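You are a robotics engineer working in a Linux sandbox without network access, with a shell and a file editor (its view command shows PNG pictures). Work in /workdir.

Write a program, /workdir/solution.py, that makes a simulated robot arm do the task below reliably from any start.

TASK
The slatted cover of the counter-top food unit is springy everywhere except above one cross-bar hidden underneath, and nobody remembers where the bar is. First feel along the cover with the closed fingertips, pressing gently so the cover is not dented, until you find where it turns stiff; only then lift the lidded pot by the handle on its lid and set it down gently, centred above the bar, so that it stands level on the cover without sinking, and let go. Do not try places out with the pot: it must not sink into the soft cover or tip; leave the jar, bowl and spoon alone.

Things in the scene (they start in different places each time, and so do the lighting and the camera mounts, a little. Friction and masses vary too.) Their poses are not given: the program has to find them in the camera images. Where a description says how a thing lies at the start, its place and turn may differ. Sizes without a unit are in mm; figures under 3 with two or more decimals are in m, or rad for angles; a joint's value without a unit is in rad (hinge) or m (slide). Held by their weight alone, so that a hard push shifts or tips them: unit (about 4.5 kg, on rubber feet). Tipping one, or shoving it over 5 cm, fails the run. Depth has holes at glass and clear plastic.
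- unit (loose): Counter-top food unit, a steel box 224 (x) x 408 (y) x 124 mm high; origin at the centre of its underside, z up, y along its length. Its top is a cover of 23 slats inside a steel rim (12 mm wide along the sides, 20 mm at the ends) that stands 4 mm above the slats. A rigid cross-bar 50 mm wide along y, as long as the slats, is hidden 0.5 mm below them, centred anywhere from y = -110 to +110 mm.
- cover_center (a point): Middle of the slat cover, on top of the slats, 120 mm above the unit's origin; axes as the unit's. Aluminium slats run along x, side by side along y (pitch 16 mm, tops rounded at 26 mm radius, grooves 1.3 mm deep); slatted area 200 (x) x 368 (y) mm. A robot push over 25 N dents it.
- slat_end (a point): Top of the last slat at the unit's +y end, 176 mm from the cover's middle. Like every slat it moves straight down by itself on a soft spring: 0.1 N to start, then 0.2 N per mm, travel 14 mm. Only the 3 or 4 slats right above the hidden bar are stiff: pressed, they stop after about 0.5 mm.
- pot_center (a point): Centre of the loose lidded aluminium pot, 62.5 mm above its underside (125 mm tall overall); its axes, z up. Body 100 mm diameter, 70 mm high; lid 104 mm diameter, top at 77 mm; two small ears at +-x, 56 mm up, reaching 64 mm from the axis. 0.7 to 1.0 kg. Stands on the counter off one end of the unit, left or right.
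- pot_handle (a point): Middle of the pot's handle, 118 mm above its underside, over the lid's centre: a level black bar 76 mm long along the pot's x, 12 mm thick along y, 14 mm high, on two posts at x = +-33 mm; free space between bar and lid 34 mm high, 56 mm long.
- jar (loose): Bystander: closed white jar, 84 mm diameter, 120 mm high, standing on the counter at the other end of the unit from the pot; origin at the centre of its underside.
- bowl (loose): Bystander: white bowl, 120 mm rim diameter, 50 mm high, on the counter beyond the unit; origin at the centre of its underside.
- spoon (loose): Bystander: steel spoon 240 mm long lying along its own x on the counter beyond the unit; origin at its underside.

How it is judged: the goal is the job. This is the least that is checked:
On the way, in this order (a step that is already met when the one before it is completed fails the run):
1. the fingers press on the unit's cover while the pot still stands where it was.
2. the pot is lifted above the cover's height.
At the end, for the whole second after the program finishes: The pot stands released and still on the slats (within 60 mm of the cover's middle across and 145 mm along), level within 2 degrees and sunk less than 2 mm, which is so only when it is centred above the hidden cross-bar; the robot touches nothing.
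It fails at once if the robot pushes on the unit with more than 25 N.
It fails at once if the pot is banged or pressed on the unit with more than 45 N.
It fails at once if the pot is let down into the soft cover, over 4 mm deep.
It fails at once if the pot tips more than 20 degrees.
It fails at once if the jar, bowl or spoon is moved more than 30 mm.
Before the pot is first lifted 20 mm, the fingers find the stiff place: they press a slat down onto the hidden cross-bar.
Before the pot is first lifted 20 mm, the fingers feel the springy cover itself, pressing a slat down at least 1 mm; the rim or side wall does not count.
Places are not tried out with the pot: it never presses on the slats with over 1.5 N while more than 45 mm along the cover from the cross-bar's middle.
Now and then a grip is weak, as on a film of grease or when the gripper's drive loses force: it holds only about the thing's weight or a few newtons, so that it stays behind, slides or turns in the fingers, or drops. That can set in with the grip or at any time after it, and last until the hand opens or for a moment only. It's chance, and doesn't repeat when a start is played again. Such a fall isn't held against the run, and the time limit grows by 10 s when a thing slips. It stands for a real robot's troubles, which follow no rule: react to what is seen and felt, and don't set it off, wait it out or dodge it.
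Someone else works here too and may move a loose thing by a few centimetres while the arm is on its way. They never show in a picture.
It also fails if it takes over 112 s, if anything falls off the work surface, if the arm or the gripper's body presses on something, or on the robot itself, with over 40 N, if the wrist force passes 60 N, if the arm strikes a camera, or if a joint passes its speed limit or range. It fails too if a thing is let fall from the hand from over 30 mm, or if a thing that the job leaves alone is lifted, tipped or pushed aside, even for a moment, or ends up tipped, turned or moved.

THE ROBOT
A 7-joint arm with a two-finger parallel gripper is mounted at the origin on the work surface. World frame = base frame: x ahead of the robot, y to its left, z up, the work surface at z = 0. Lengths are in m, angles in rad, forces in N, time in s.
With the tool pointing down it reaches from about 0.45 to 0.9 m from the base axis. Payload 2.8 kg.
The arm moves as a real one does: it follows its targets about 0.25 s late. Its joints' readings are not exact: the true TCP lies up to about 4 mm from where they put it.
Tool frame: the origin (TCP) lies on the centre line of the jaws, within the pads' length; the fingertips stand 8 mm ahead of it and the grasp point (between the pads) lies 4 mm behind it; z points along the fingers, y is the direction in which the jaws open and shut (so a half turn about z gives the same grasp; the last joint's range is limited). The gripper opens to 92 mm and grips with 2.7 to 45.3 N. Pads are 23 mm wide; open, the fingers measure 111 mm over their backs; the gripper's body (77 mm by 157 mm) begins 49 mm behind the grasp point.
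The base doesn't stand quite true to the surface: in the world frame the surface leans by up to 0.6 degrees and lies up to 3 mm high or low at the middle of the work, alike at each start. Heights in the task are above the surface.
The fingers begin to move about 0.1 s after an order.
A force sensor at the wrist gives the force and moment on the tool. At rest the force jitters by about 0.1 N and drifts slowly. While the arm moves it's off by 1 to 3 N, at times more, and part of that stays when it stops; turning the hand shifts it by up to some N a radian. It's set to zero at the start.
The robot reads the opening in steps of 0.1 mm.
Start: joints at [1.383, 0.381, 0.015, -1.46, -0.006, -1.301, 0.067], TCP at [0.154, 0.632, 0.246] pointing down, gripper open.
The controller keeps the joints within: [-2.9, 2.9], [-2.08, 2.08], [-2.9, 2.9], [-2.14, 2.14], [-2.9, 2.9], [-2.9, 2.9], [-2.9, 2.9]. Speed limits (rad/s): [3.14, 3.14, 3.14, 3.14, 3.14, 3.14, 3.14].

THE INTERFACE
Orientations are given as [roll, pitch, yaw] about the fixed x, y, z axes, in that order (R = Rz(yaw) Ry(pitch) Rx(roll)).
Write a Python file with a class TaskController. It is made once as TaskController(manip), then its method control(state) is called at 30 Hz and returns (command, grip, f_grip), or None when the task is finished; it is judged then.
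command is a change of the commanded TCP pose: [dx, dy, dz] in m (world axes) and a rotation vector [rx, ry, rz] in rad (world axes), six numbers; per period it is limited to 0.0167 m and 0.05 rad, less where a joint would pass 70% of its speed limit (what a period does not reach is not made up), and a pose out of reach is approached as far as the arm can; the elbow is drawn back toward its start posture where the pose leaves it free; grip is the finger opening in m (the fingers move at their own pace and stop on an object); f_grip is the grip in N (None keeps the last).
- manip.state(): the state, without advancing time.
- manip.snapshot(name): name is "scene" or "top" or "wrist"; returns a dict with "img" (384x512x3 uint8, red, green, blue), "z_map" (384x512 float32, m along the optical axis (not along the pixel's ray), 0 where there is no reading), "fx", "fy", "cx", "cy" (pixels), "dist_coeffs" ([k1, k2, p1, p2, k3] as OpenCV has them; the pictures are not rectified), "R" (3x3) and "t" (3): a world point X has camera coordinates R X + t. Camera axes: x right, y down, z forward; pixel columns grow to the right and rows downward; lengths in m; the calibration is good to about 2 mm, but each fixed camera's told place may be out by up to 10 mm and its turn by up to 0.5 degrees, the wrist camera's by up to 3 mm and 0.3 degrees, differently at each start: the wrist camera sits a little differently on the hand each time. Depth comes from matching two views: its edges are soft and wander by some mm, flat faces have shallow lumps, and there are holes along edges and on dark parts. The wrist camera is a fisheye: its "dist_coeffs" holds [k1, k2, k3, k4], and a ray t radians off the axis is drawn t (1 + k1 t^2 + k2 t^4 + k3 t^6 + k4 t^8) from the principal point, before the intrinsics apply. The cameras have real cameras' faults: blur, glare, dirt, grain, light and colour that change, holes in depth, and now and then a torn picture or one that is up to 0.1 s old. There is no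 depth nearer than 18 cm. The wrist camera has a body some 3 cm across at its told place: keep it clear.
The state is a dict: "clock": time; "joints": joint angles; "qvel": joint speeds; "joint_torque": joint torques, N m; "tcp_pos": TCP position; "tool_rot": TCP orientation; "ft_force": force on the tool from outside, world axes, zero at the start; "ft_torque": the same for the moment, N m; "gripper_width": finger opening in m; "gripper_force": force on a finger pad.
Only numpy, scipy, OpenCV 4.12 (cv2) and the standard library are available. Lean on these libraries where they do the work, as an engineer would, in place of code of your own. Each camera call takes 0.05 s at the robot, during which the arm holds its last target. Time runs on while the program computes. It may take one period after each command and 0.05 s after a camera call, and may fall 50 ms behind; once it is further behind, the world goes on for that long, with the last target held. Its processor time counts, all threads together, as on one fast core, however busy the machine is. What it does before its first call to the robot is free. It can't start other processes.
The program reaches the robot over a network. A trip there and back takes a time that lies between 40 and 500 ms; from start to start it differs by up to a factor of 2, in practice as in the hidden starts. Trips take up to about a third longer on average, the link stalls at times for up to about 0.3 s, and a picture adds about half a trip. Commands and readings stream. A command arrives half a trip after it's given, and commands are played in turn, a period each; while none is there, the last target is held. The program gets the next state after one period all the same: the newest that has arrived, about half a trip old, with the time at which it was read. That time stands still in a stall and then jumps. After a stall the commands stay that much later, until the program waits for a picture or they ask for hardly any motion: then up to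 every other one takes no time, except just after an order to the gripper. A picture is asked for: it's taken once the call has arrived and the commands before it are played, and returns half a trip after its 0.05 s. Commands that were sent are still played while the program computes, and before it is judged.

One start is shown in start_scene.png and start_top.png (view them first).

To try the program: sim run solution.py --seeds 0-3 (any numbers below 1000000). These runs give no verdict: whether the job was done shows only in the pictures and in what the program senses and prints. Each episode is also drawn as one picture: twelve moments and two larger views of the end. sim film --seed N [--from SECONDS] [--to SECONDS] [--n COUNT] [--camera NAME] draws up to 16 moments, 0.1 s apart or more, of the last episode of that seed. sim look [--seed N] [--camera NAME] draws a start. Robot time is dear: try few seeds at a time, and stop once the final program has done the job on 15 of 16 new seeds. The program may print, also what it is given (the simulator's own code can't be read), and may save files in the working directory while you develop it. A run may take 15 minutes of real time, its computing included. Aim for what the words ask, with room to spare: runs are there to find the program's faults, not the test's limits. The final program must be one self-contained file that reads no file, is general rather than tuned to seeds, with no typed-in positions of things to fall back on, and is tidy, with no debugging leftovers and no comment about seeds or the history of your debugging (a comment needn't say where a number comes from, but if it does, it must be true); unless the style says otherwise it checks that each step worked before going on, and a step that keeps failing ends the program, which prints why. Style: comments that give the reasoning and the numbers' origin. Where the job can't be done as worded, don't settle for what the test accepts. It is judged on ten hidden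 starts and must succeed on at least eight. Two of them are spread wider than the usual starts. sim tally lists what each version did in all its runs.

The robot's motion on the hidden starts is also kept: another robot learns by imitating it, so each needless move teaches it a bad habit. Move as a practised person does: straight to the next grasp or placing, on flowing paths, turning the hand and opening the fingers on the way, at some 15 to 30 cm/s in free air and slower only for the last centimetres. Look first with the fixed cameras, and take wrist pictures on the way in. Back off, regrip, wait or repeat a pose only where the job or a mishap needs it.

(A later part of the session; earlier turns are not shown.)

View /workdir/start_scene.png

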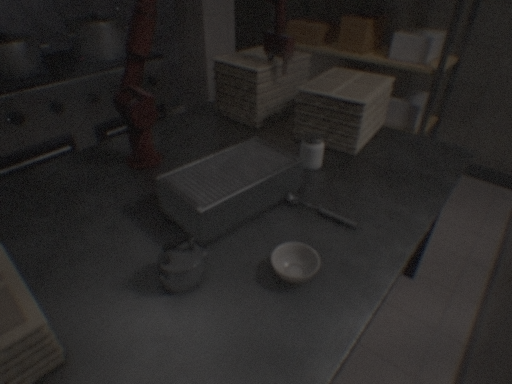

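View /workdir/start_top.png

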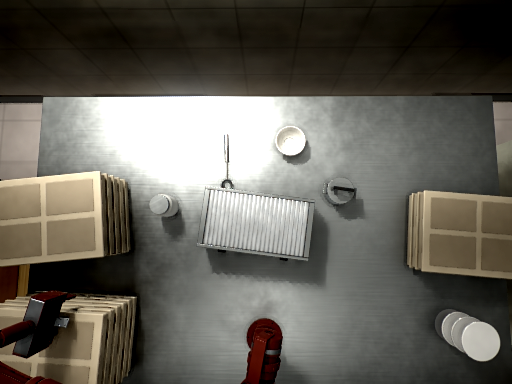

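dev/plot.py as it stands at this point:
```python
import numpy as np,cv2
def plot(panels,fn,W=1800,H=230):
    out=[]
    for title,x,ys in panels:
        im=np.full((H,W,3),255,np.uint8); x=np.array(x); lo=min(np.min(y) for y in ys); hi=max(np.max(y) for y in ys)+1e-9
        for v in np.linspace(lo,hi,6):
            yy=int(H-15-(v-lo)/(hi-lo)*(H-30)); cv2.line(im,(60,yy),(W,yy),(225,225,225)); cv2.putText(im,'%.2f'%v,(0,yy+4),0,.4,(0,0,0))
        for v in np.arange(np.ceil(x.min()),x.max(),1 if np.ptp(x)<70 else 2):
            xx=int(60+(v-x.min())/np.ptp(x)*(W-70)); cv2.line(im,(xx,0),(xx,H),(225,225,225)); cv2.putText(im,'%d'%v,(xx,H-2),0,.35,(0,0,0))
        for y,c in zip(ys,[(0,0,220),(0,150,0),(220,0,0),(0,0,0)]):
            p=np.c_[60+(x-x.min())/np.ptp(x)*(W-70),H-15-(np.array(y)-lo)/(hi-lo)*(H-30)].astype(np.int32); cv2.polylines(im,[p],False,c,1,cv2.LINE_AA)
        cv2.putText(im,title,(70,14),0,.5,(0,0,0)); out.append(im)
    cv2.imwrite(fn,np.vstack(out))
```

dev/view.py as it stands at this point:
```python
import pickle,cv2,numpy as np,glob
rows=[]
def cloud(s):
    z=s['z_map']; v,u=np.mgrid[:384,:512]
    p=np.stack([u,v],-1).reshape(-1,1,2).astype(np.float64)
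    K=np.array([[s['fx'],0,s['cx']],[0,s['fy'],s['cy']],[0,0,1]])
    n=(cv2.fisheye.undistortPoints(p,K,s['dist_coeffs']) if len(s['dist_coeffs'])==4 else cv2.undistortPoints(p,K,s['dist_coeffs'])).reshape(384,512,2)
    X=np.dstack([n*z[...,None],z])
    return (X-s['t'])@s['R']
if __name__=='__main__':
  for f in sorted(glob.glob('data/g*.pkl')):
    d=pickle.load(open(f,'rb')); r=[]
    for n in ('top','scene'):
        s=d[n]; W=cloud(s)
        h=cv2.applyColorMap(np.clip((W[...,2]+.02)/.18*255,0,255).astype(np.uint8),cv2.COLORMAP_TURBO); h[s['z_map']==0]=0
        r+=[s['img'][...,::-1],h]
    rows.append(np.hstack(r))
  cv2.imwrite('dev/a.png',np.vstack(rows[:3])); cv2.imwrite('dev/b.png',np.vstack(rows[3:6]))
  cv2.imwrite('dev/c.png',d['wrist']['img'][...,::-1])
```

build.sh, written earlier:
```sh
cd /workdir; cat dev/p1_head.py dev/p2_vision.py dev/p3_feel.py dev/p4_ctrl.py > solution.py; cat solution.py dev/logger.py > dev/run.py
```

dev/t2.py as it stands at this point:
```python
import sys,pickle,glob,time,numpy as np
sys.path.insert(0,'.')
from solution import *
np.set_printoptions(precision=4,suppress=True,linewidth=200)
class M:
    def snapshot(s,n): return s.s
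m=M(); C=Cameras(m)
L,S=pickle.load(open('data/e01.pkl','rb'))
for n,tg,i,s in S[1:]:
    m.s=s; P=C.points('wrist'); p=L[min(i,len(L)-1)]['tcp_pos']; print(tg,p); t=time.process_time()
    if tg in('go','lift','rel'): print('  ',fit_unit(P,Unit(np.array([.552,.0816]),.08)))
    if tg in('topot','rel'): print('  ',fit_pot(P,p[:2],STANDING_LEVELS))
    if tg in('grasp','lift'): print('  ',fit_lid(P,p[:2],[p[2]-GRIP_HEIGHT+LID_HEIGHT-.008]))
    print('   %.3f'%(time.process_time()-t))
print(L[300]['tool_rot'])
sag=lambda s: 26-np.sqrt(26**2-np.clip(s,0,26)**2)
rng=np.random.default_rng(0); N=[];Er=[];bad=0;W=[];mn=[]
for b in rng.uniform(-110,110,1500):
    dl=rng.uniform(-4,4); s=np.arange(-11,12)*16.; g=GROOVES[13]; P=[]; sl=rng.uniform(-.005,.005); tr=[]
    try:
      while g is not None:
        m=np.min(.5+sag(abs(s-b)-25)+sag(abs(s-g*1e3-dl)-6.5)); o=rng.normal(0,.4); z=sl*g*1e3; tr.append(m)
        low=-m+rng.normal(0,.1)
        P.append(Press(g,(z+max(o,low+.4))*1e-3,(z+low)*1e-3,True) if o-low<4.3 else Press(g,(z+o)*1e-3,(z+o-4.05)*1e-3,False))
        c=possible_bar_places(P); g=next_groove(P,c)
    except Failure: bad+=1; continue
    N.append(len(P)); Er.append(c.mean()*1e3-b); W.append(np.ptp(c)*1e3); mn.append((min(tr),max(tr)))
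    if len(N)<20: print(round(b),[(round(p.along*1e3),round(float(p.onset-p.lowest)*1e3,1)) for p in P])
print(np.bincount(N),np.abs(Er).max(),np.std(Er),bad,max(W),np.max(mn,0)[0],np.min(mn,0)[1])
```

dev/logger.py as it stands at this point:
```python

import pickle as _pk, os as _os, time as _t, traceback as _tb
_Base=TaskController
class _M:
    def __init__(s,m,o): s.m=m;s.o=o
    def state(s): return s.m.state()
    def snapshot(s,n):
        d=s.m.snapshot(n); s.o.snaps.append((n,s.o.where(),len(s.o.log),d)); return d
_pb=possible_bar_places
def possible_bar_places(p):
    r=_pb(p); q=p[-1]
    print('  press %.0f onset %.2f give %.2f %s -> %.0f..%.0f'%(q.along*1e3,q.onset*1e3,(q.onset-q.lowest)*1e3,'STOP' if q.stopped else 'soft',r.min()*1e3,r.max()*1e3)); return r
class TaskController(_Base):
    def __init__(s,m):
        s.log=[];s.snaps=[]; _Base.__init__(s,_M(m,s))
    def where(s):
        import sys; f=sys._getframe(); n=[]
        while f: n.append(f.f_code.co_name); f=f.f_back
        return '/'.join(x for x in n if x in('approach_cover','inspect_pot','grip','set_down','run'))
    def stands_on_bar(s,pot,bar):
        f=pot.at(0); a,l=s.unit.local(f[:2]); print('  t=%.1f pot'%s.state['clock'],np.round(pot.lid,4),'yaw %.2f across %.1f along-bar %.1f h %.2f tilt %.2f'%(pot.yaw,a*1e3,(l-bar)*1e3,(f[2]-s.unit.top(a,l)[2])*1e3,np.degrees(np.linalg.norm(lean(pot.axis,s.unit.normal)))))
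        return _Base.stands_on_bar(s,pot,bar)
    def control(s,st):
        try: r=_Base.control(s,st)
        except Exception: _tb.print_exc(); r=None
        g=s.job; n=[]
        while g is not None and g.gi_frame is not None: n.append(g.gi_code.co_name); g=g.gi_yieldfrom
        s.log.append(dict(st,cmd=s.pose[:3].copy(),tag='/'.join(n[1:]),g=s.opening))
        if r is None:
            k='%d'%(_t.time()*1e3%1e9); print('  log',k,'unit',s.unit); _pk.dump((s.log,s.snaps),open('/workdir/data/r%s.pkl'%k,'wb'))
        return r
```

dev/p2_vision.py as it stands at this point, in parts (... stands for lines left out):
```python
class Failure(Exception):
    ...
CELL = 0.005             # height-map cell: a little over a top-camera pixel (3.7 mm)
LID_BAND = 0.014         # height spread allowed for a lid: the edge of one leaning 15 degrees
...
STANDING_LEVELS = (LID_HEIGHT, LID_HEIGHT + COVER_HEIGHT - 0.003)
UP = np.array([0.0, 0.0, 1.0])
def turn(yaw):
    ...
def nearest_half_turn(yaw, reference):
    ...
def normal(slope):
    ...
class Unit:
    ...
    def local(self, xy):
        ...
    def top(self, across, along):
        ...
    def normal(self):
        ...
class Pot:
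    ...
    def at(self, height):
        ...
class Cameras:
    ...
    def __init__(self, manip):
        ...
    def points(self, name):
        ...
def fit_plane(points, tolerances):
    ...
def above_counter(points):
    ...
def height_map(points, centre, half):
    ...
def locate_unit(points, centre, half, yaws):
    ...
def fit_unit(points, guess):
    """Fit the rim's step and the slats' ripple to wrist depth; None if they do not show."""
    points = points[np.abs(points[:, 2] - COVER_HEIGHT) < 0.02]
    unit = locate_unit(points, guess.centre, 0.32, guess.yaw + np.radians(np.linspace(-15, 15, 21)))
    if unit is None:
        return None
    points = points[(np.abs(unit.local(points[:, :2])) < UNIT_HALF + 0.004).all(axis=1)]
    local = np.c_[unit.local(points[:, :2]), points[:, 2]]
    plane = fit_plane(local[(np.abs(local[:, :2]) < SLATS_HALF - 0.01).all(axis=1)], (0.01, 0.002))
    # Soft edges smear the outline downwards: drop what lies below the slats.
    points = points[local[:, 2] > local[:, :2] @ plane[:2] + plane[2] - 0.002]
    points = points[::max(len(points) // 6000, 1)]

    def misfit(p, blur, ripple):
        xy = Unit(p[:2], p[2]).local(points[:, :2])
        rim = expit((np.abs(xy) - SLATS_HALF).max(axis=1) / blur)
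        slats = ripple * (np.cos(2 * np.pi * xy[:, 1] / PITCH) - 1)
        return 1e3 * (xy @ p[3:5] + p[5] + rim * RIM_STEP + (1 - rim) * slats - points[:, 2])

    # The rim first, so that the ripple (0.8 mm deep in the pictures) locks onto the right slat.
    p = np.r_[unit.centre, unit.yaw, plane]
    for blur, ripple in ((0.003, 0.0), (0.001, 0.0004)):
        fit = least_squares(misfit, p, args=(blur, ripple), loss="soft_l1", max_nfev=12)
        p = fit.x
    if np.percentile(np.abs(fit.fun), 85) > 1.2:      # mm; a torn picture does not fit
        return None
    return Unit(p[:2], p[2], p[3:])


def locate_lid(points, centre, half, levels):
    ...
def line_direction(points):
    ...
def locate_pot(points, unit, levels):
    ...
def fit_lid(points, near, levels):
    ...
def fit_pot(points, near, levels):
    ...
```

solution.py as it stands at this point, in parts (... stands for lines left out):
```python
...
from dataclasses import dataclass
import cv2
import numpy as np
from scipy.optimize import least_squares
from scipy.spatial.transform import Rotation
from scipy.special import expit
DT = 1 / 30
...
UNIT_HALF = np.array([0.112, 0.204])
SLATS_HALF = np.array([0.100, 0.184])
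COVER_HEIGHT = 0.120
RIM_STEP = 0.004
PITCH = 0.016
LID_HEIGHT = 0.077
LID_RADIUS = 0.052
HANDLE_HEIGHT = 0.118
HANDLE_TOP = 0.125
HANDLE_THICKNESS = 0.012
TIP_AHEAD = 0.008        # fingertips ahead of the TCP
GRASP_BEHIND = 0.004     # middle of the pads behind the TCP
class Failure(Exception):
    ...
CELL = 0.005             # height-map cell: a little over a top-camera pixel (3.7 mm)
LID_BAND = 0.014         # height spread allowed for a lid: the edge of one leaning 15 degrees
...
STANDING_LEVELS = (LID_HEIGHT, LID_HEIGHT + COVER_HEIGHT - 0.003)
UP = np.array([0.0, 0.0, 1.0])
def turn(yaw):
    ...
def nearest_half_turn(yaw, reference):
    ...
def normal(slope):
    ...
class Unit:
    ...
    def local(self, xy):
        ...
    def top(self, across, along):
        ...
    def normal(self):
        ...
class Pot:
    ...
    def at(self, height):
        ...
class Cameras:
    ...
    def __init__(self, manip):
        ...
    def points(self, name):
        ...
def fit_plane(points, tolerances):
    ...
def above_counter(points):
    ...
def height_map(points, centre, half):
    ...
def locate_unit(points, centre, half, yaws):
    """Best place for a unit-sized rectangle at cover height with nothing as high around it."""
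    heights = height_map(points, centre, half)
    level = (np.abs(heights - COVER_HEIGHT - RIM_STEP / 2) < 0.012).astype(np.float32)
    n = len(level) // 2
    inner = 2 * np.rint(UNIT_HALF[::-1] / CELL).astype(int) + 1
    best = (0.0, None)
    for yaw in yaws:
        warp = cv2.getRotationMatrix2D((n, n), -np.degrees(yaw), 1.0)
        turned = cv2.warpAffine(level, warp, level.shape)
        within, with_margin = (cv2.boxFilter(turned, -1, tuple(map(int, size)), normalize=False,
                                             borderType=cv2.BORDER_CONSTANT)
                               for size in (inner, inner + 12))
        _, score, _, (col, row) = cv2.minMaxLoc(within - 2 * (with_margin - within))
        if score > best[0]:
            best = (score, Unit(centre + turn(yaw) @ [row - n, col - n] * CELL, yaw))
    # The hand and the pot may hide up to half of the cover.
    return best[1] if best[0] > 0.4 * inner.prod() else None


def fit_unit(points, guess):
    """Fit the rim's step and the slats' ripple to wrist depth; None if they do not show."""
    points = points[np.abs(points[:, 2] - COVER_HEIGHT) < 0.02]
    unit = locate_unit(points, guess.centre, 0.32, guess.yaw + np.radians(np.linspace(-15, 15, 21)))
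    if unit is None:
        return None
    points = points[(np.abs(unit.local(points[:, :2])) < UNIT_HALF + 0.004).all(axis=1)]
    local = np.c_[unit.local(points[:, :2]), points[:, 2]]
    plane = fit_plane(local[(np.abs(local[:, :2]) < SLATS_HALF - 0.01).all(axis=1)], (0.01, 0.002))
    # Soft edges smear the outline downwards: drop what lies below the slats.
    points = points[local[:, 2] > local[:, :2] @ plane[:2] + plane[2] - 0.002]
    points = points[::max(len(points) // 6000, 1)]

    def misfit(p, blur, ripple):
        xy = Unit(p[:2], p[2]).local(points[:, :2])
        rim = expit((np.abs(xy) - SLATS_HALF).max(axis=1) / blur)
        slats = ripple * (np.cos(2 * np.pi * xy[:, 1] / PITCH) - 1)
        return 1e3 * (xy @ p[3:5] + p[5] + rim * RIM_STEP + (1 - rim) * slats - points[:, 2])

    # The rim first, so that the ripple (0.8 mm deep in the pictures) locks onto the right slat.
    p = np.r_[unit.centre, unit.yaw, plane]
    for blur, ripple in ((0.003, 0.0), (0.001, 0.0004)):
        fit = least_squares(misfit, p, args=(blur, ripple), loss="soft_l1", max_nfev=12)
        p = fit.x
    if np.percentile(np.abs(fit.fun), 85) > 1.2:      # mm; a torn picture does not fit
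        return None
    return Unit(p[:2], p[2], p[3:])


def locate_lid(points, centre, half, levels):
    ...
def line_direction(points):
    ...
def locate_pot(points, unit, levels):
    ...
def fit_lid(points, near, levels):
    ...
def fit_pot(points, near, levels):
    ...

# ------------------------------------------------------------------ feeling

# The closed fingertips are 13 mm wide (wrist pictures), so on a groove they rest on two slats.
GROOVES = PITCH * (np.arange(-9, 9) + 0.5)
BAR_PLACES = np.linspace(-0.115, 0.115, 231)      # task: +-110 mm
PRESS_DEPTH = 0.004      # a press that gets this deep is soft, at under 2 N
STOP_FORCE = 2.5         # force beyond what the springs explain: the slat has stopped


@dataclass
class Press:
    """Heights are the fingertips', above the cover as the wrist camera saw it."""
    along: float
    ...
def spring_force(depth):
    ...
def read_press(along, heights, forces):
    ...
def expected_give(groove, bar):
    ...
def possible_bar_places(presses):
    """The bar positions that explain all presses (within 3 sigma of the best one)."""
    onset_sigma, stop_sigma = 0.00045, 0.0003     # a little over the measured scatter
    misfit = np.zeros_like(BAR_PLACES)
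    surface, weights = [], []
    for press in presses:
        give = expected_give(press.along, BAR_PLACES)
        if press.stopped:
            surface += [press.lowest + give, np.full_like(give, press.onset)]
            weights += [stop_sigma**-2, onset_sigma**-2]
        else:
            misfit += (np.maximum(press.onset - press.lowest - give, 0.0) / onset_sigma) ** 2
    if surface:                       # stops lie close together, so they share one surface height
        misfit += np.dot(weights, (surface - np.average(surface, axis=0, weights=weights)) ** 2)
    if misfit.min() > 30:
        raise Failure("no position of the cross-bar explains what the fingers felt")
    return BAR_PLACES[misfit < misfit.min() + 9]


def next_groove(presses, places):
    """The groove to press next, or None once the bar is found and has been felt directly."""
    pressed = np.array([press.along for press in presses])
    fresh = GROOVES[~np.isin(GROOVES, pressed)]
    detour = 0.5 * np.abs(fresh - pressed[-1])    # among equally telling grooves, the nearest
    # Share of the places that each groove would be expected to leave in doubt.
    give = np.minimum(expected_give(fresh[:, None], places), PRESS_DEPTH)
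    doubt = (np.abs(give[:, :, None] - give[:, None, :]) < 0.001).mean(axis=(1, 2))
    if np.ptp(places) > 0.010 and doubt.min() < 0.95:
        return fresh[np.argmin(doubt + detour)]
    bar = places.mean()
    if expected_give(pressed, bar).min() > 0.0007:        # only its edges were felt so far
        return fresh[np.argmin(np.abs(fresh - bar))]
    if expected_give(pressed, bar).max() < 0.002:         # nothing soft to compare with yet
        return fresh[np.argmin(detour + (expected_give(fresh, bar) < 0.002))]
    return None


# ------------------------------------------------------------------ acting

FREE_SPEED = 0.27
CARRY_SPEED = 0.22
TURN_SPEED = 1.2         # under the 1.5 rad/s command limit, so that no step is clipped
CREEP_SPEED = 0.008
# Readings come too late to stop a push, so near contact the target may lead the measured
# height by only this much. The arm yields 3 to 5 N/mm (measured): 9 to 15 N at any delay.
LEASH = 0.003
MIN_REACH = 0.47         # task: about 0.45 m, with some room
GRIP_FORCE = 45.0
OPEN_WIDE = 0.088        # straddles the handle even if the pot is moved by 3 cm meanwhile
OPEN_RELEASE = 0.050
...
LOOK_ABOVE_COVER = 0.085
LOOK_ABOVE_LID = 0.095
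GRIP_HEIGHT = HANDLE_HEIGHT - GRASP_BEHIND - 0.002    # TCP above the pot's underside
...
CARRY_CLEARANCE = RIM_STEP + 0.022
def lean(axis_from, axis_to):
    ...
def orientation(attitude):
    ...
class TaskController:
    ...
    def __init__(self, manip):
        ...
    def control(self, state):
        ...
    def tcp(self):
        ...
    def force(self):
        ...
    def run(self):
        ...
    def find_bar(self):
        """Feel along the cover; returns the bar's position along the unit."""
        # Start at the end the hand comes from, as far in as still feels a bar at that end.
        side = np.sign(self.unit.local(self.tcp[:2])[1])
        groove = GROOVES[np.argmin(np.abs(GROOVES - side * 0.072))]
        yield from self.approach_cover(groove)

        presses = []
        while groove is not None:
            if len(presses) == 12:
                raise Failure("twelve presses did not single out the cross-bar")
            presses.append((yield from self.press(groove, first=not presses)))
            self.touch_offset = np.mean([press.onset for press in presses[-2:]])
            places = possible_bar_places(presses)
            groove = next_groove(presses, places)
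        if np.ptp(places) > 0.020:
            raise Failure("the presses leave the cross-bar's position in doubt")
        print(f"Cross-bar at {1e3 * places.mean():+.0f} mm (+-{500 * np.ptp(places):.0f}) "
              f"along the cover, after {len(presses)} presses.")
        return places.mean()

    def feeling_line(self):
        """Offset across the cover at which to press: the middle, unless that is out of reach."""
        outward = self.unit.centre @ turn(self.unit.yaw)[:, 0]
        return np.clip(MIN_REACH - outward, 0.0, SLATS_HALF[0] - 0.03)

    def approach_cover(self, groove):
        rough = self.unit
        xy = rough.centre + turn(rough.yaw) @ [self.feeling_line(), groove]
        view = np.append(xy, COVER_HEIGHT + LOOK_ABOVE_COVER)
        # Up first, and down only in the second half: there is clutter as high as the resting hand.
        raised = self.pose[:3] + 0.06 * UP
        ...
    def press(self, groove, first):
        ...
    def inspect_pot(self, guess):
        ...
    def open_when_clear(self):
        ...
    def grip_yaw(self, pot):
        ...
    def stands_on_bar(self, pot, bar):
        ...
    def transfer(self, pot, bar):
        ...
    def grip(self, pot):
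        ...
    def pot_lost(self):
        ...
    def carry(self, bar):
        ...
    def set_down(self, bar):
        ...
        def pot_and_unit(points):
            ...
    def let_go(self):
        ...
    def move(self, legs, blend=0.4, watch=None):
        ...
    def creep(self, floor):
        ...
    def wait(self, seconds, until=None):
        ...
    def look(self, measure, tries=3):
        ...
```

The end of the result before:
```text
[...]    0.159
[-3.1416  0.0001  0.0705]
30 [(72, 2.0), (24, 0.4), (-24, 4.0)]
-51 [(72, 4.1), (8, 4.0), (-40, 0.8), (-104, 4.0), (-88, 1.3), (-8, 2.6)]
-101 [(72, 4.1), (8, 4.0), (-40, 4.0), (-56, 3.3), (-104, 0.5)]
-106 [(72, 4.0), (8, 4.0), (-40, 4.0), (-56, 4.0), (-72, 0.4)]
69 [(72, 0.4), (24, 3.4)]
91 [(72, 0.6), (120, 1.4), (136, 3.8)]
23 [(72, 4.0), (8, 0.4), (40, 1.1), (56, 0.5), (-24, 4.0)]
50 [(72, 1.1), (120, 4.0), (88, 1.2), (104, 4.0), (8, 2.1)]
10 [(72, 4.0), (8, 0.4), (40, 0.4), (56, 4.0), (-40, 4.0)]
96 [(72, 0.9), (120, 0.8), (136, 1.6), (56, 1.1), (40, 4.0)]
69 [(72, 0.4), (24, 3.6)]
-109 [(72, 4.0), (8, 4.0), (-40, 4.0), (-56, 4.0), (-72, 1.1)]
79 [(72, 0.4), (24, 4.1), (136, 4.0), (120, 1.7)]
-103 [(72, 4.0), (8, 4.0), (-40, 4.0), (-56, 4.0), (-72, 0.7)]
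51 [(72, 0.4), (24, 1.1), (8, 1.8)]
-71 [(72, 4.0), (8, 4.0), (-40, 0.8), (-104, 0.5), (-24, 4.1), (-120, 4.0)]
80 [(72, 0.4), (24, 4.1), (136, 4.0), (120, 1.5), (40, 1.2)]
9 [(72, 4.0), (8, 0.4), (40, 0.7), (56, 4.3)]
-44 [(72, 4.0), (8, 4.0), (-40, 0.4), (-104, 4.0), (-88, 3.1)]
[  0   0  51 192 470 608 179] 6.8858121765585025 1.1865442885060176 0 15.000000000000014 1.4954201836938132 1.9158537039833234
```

```bash
cd /workdir; python3 - <<'E'
s=open('dev/p3_feel.py').read()
i=s.index('def next_groove')
s=s[:i]+'''def next_groove(presses, places):
    """The groove to press next, or None once the bar is found and has been felt directly."""
    pressed = np.array([press.along for press in presses])
    if not any(press.stopped for press in presses):
        onward = pressed[-1] - np.sign(pressed[0]) * STRIDE
        return GROOVES[np.argmin(np.abs(GROOVES - onward))]
    fresh = GROOVES[~np.isin(GROOVES, pressed)]
    # Share of the places that each groove would be expected to leave in doubt.
    give = np.minimum(expected_give(fresh[:, None], places), PRESS_DEPTH)
    doubt = (np.abs(give[:, :, None] - give[:, None, :]) < 0.001).mean(axis=(1, 2))
    detour = 0.5 * np.abs(fresh - pressed[-1])    # among equally telling grooves, the nearest
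    if np.ptp(places) > 0.010 and doubt.min() < 0.95:
        return fresh[np.argmin(doubt + detour)]
    # The answer should not rest on the bar's edges alone: feel it squarely, and feel it end.
    if np.abs(pressed[:, None] - places).max(axis=1).min() > 0.030:
        return fresh[np.argmin(np.abs(fresh - places.mean()))]
    if max(press.onset - press.lowest for press in presses) < 0.0025:
        return fresh[np.argmin(detour + (give.min(axis=1) < 0.003))]
    return None

'''
s=s.replace('''STOP_FORCE =''','''STRIDE = 5 * PITCH       # such a press feels the bar from 45 mm either side of its middle
STOP_FORCE =''')
s=s.replace('''    if misfit.min() > 30:
        raise Failure("no position of the cross-bar explains what the fingers felt")
    return BAR_PLACES[misfit < misfit.min() + 9]''','''    return BAR_PLACES[misfit < min(misfit.min() + 9, 30)]''').replace("(within 3 sigma of the best one).","(within 3 sigma of the best); may be empty.")
open('dev/p3_feel.py','w').write(s)
s=open('dev/p4_ctrl.py').read()
i=s.index('        presses = []\n'); j=s.index('    def feeling_line')
s=s[:i]+'''        presses = []
        for count in range(1, 15):
            presses.append((yield from self.press(groove, first=count == 1)))
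            self.touch_offset = np.mean([press.onset for press in presses[-2:]])
            places = possible_bar_places(presses)
            if not len(places):
                print("The presses contradict each other; feeling along the cover again.")
                groove = start if groove != start else GROOVES[-1 - np.argmax(GROOVES == start)]
                presses = []
                continue
            groove = next_groove(presses, places)
            if groove is None and np.ptp(places) <= 0.020:
                print(f"Cross-bar at {1e3 * places.mean():+.0f} mm (+-{500 * np.ptp(places):.0f}) "
                      f"along the cover, after {count} presses.")
                return places.mean()
            if groove is None:
                break
        raise Failure("the presses do not single out the cross-bar")

'''+s[j:]
s=s.replace("groove = start if groove != start else GROOVES[-1 - np.argmax(GROOVES == start)]","groove = -np.sign(groove) * FIRST_GROOVE")
s=s.replace('''        # Start at the end the hand comes from, as far in as still feels a bar at that end.
        side = np.sign(self.unit.local(self.tcp[:2])[1])
        groove = GROOVES[np.argmin(np.abs(GROOVES - side * 0.072))]
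''','''        groove = np.sign(self.unit.local(self.tcp[:2])[1]) * FIRST_GROOVE    # the nearer end
''')
open('dev/p4_ctrl.py','w').write(s)
s=open('dev/p3_feel.py').read()
s=s.replace('''STOP_FORCE =''','''FIRST_GROOVE = 4.5 * PITCH        # as far from the end as still feels a bar at 110 mm
STOP_FORCE =''',1)
open('dev/p3_feel.py','w').write(s)
E
sed -i 's/r.min()\*1e3,r.max()\*1e3/r.min(initial=1)*1e3,r.max(initial=-1)*1e3/' dev/logger.py
sed -i 's/c=possible_bar_places(P); g=/c=possible_bar_places(P)\n        if not len(c): raise Failure()\n        g=/' dev/t2.py
sh dev/build.sh; python3 dev/t2.py | tail -20
cat > dev/t3.py <<'E'
import sys,pickle,numpy as np
sys.path.insert(0,'.')
src=open('solution.py').read().replace("    # The hand and the pot may hide","    print('score',best[0]/inner.prod())\n    #").replace("    if np.percentile(np.abs(fit.fun)","    print(p,np.percentile(np.abs(fit.fun),[50,85,95]),fit.nfev)\n    if np.percentile(np.abs(fit.fun)")
exec(src)
class M:
    def snapshot(s,n): return s.s
m=M(); C=Cameras(m)
L,S=pickle.load(open('data/e01.pkl','rb'))
for n,tg,i,s in S[1:]:
    m.s=s; P=C.points('wrist')
    if tg in('go','lift','rel'): fit_unit(P,Unit(np.array([.552,.0816]),.08))
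E
python3 dev/t3.py
```

```text
30 [(72, 2.0), (24, 0.4), (-24, 4.0)]
-51 [(72, 4.1), (-8, 2.2), (-56, 0.8)]
-101 [(72, 4.0), (-8, 4.0), (-88, 0.4), (-40, 4.0), (-56, 3.8)]
-106 [(72, 4.0), (-8, 4.0), (-88, 0.4), (-40, 4.0), (-56, 4.0), (-72, 0.6)]
69 [(72, 0.4), (24, 3.4)]
91 [(72, 0.6), (120, 0.4), (136, 3.6)]
23 [(72, 4.0), (-8, 0.5), (-56, 4.1), (-40, 4.0), (-24, 4.0), (24, 0.4)]
50 [(72, 0.9), (120, 4.0), (88, 1.1), (104, 4.0), (8, 2.5)]
10 [(72, 4.0), (-8, 0.4), (-56, 4.0), (-40, 4.0), (-24, 0.9), (56, 4.1)]
96 [(72, 0.9), (120, 0.8), (136, 1.6), (56, 1.1), (40, 4.0)]
69 [(72, 0.4), (24, 3.6)]
-109 [(72, 4.0), (-8, 4.0), (-88, 1.1), (-40, 4.0), (-56, 4.0), (-72, 0.7)]
79 [(72, 0.6), (120, 1.6), (136, 4.1)]
-103 [(72, 4.0), (-8, 4.0), (-88, 0.4), (-40, 4.0), (-56, 4.0), (-72, 0.4)]
51 [(72, 1.0), (120, 4.0), (88, 0.5), (104, 4.0), (8, 2.3)]
-71 [(72, 4.0), (-8, 4.1), (-88, 0.4), (-40, 1.3), (-24, 3.6)]
80 [(72, 0.4), (24, 4.1), (136, 4.1), (120, 1.7)]
9 [(72, 4.0), (-8, 0.7), (-56, 4.0), (-40, 4.1), (-24, 0.5), (56, 4.0)]
-44 [(72, 4.0), (-8, 1.0), (-56, 0.4), (8, 4.0), (-88, 3.0)]
[  0   0  46 187 396 477 393] 6.80381035035078 1.0482433316931143 1 14.000000000000012 1.0879583407144935 1.9593055408120286
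score 0.8365752070783132
[0.54919802 0.08310327 0.09602334 0.00478828 0.00622432 0.12238481] [0.46840861 1.04066079 1.46727617] 7
score 0.6733279472054886
[0.54860565 0.08201459 0.09562038 0.00529472 0.00422129 0.12194424] [0.54418583 1.20445706 1.77835361] 5
score 0.7199407003012048
[0.54840928 0.08196717 0.0943868  0.00452612 0.00434836 0.12191217] [0.55705952 1.23825842 1.87180482] 5
```

```bash
cd /workdir; sed -i 's/85) > 1.2:      # mm; a torn picture does not fit/85) > 2.2:      # mm; about 1.1 in a sound picture/' dev/p2_vision.py; sh dev/build.sh; sim run dev/run.py --seeds 10-13
```

```text
seed 10: ran (33.56 s, 0.86 s of it while the program computed)
  peaks (forces smoothed over 0.04 s; joint_speed as a share of its limit): {'wrist_N': 10.16, 'joint_speed': 0.19}
  printed:
      press 72 onset 1.50 give 4.30 soft -> -115..27
      press -8 onset 1.72 give 4.40 soft -> -115..-53
      press -88 onset 1.53 give 0.40 STOP -> -115..-53
      press -40 onset 1.80 give 4.10 soft -> -115..-84
      press -56 onset 1.28 give 2.50 STOP -> -101..-97
    Cross-bar at -99 mm (+-2) along the cover, after 5 presses.
      t=21.6 pot [0.4609 0.4709 0.0816] yaw -0.02 across -129.0 along-bar 616.7 h -120.13 tilt 0.26
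      t=32.2 pot [ 0.6575 -0.1294  0.1963] yaw 0.12 across -1.2 along-bar -2.0 h -0.49 tilt 0.05
    Done: the pot stands level above the cross-bar.
      log 225186024 unit Unit(centre=array([ 0.64746863, -0.02830407]), yaw=np.float64(0.1138974264591938), plane=array([0.00402118, 0.00770157, 0.1205455 ]))
seed 11: ran (33.67 s, 0.85 s of it while the program computed)
  peaks (forces smoothed over 0.04 s; joint_speed as a share of its limit): {'wrist_N': 11.67, 'joint_speed': 0.26}
  printed:
      press 72 onset 1.08 give 4.10 soft -> -115..28
      press -8 onset 1.47 give 4.20 soft -> -115..-52
      press -88 onset 0.46 give 0.40 STOP -> -115..-52
      press -40 onset 1.52 give 4.30 soft -> -115..-85
      press -56 onset 0.53 give 0.40 STOP -> -96..-85
      press -136 onset 0.34 give 4.00 STOP -> -91..-89
    Cross-bar at -90 mm (+-1) along the cover, after 6 presses.
      t=22.8 pot [ 0.5817 -0.2908  0.0752] yaw -0.46 across 138.8 along-bar -311.1 h -121.39 tilt 0.28
      t=32.2 pot [0.4512 0.0251 0.1975] yaw -0.05 across -3.5 along-bar -0.2 h -0.36 tilt 0.08
    Done: the pot stands level above the cross-bar.
      log 225186441 unit Unit(centre=array([0.45908754, 0.11539502]), yaw=np.float64(-0.04522893409417137), plane=array([0.00269536, 0.00292435, 0.12110715]))
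seed 12: ran (35.71 s, 0.97 s of it while the program computed)
  peaks (forces smoothed over 0.04 s; joint_speed as a share of its limit): {'wrist_N': 15.9, 'joint_speed': 0.24}
  printed:
      press 72 onset 0.44 give 4.10 soft -> -115..28
      press -8 onset 0.60 give 4.10 soft -> -115..-52
      press -88 onset 0.82 give 0.50 STOP -> -115..-52
      press -40 onset 0.74 give 0.60 STOP -> -81..-52
      press -24 onset 0.62 give 0.70 STOP -> -65..-52
      press -104 onset 0.97 give 3.60 STOP -> -61..-58
    Cross-bar at -60 mm (+-2) along the cover, after 6 presses.
      t=23.7 pot [0.4433 0.461  0.0824] yaw 0.35 across -111.2 along-bar 536.3 h -120.47 tilt 0.27
      t=34.3 pot [ 0.5061 -0.0831  0.1973] yaw -0.10 across -0.7 along-bar -0.0 h 0.20 tilt 0.15
    Done: the pot stands level above the cross-bar.
      log 225190154 unit Unit(centre=array([ 0.51184734, -0.02321422]), yaw=np.float64(-0.08327165822124082), plane=array([0.00310053, 0.00920656, 0.12066121]))
seed 13: ran (29.01 s, 0.83 s of it while the program computed)
  peaks (forces smoothed over 0.04 s; joint_speed as a share of its limit): {'wrist_N': 13.92, 'joint_speed': 0.17}; upsets: ['pot was moved 32 mm at 16.6 s']
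  printed:
      press 72 onset -1.62 give 4.10 soft -> -115..28
      press -8 onset -1.78 give 0.60 STOP -> -50..28
      press -56 onset -1.88 give 4.20 soft -> -12..28
      press -40 onset -2.11 give 2.20 STOP -> 0..5
    Cross-bar at +2 mm (+-2) along the cover, after 4 presses.
      t=17.6 pot [ 0.5096 -0.4023  0.0773] yaw -1.02 across -166.8 along-bar -479.1 h -120.46 tilt 0.41
      t=27.6 pot [0.5966 0.0954 0.201 ] yaw 0.17 across -1.1 along-bar -0.7 h -0.49 tilt 0.07
    Done: the pot stands level above the cross-bar.
      log 225180580 unit Unit(centre=array([0.59857726, 0.0943364 ]), yaw=np.float64(0.15981877192603927), plane=array([0.00819911, 0.00437208, 0.12453565]))
seed 10 drawn, picture: /workdir/pics/film_12_10.png
seed 11 drawn, picture: /workdir/pics/film_12_11.png
seed 12 drawn, picture: /workdir/pics/film_12_12.png
seed 13 drawn, picture: /workdir/pics/film_12_13.png
4 run
```

View /workdir/pics/film_12_12.png

```bash
cd /workdir; cat > dev/a5.py <<'E'
import pickle,sys,numpy as np,cv2
sys.path.insert(0,'dev')
from plot import plot
from view import cloud
L,S=pickle.load(open('data/r%s.pkl'%sys.argv[1],'rb'))
g=lambda k:np.array([l[k] for l in L])
t=g('clock');p=g('tcp_pos');c=g('cmd');F=g('ft_force');T=g('ft_torque');tag=g('tag')
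for i in range(len(L)):
    if i==0 or tag[i]!=tag[i-1]: print('%.1f %s'%(t[i],tag[i]),end=' | ')
_,u=np.unique(t,return_index=True); v=np.linalg.norm(p[u][3:]-p[u][:-3],axis=1)/(t[u][3:]-t[u][:-3])
plot([('z',t,[p[:,2]*1e3,c[:,2]*1e3]),('z',t,[np.clip(p[:,2],.12,.15)*1e3,np.clip(c[:,2],.12,.15)*1e3]),('v',t[u][2:-1],[v*100]),('F',t,list(F.T)),('w',t,[g('gripper_width')*1e3,g('gripper_force')])],'dev/a.png')
ims=[]
for n,tag,i,s in S:
    W=cloud(s);h=cv2.applyColorMap(np.clip((W[...,2]-.0)/.26*255,0,255).astype(np.uint8),cv2.COLORMAP_TURBO); h[s['z_map']==0]=0
    ims.append(np.hstack([s['img'][...,::-1],h]))
if len(ims)%2: ims.append(ims[0]*0)
cv2.imwrite('dev/b.png',np.vstack([np.hstack(ims[i:i+2]) for i in range(0,len(ims),2)]))
E
python3 dev/a5.py 225190154
```

View /workdir/dev/a.png

View /workdir/dev/b.png

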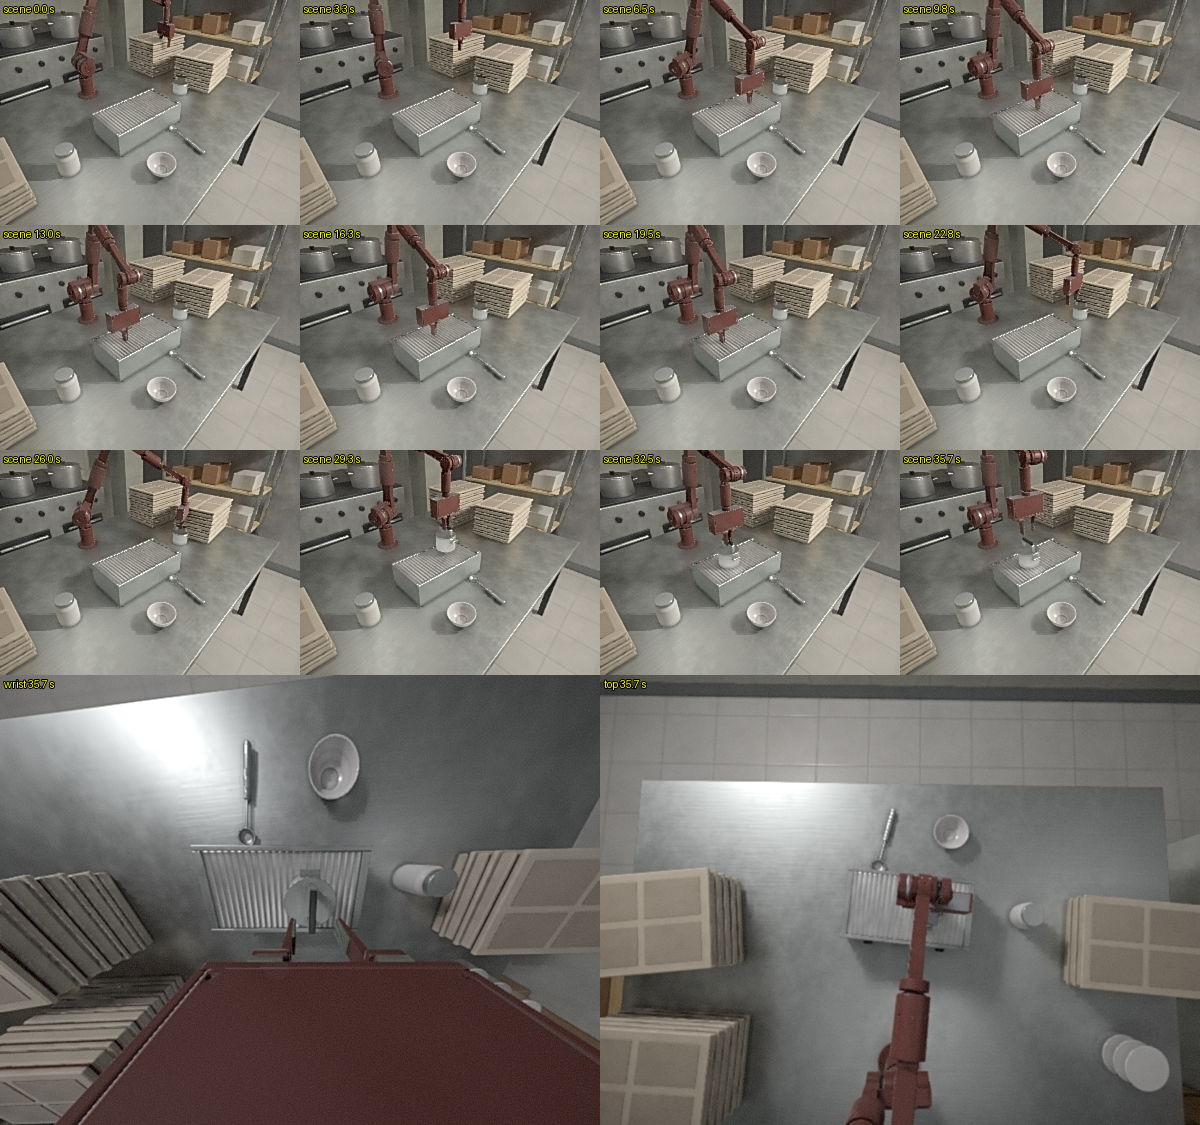

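```text
0.0 find_bar/approach_cover/move | 4.3 find_bar/approach_cover/look/wait | 4.5 find_bar/press/move | 6.0 find_bar/press | 8.2 find_bar/press/move | 9.4 find_bar/press | 11.1 find_bar/press/move | 12.3 find_bar/press | 13.2 find_bar/press/move | 14.3 find_bar/press | 15.3 find_bar/press/move | 16.2 find_bar/press | 17.3 find_bar/press/move | 18.5 find_bar/press | 20.1 inspect_pot/move | 23.0 inspect_pot/look/wait | 23.3 transfer/grip/move | 24.5 transfer/grip/look/wait | 24.7 transfer/grip/wait | 25.8 transfer/carry/move | 29.6 transfer/set_down/look/wait | 29.8 transfer/set_down/move | 31.2 transfer/set_down | 32.2 transfer/let_go/wait | 32.7 inspect_pot/move | 33.5 inspect_pot/look/wait | 33.8  |
```

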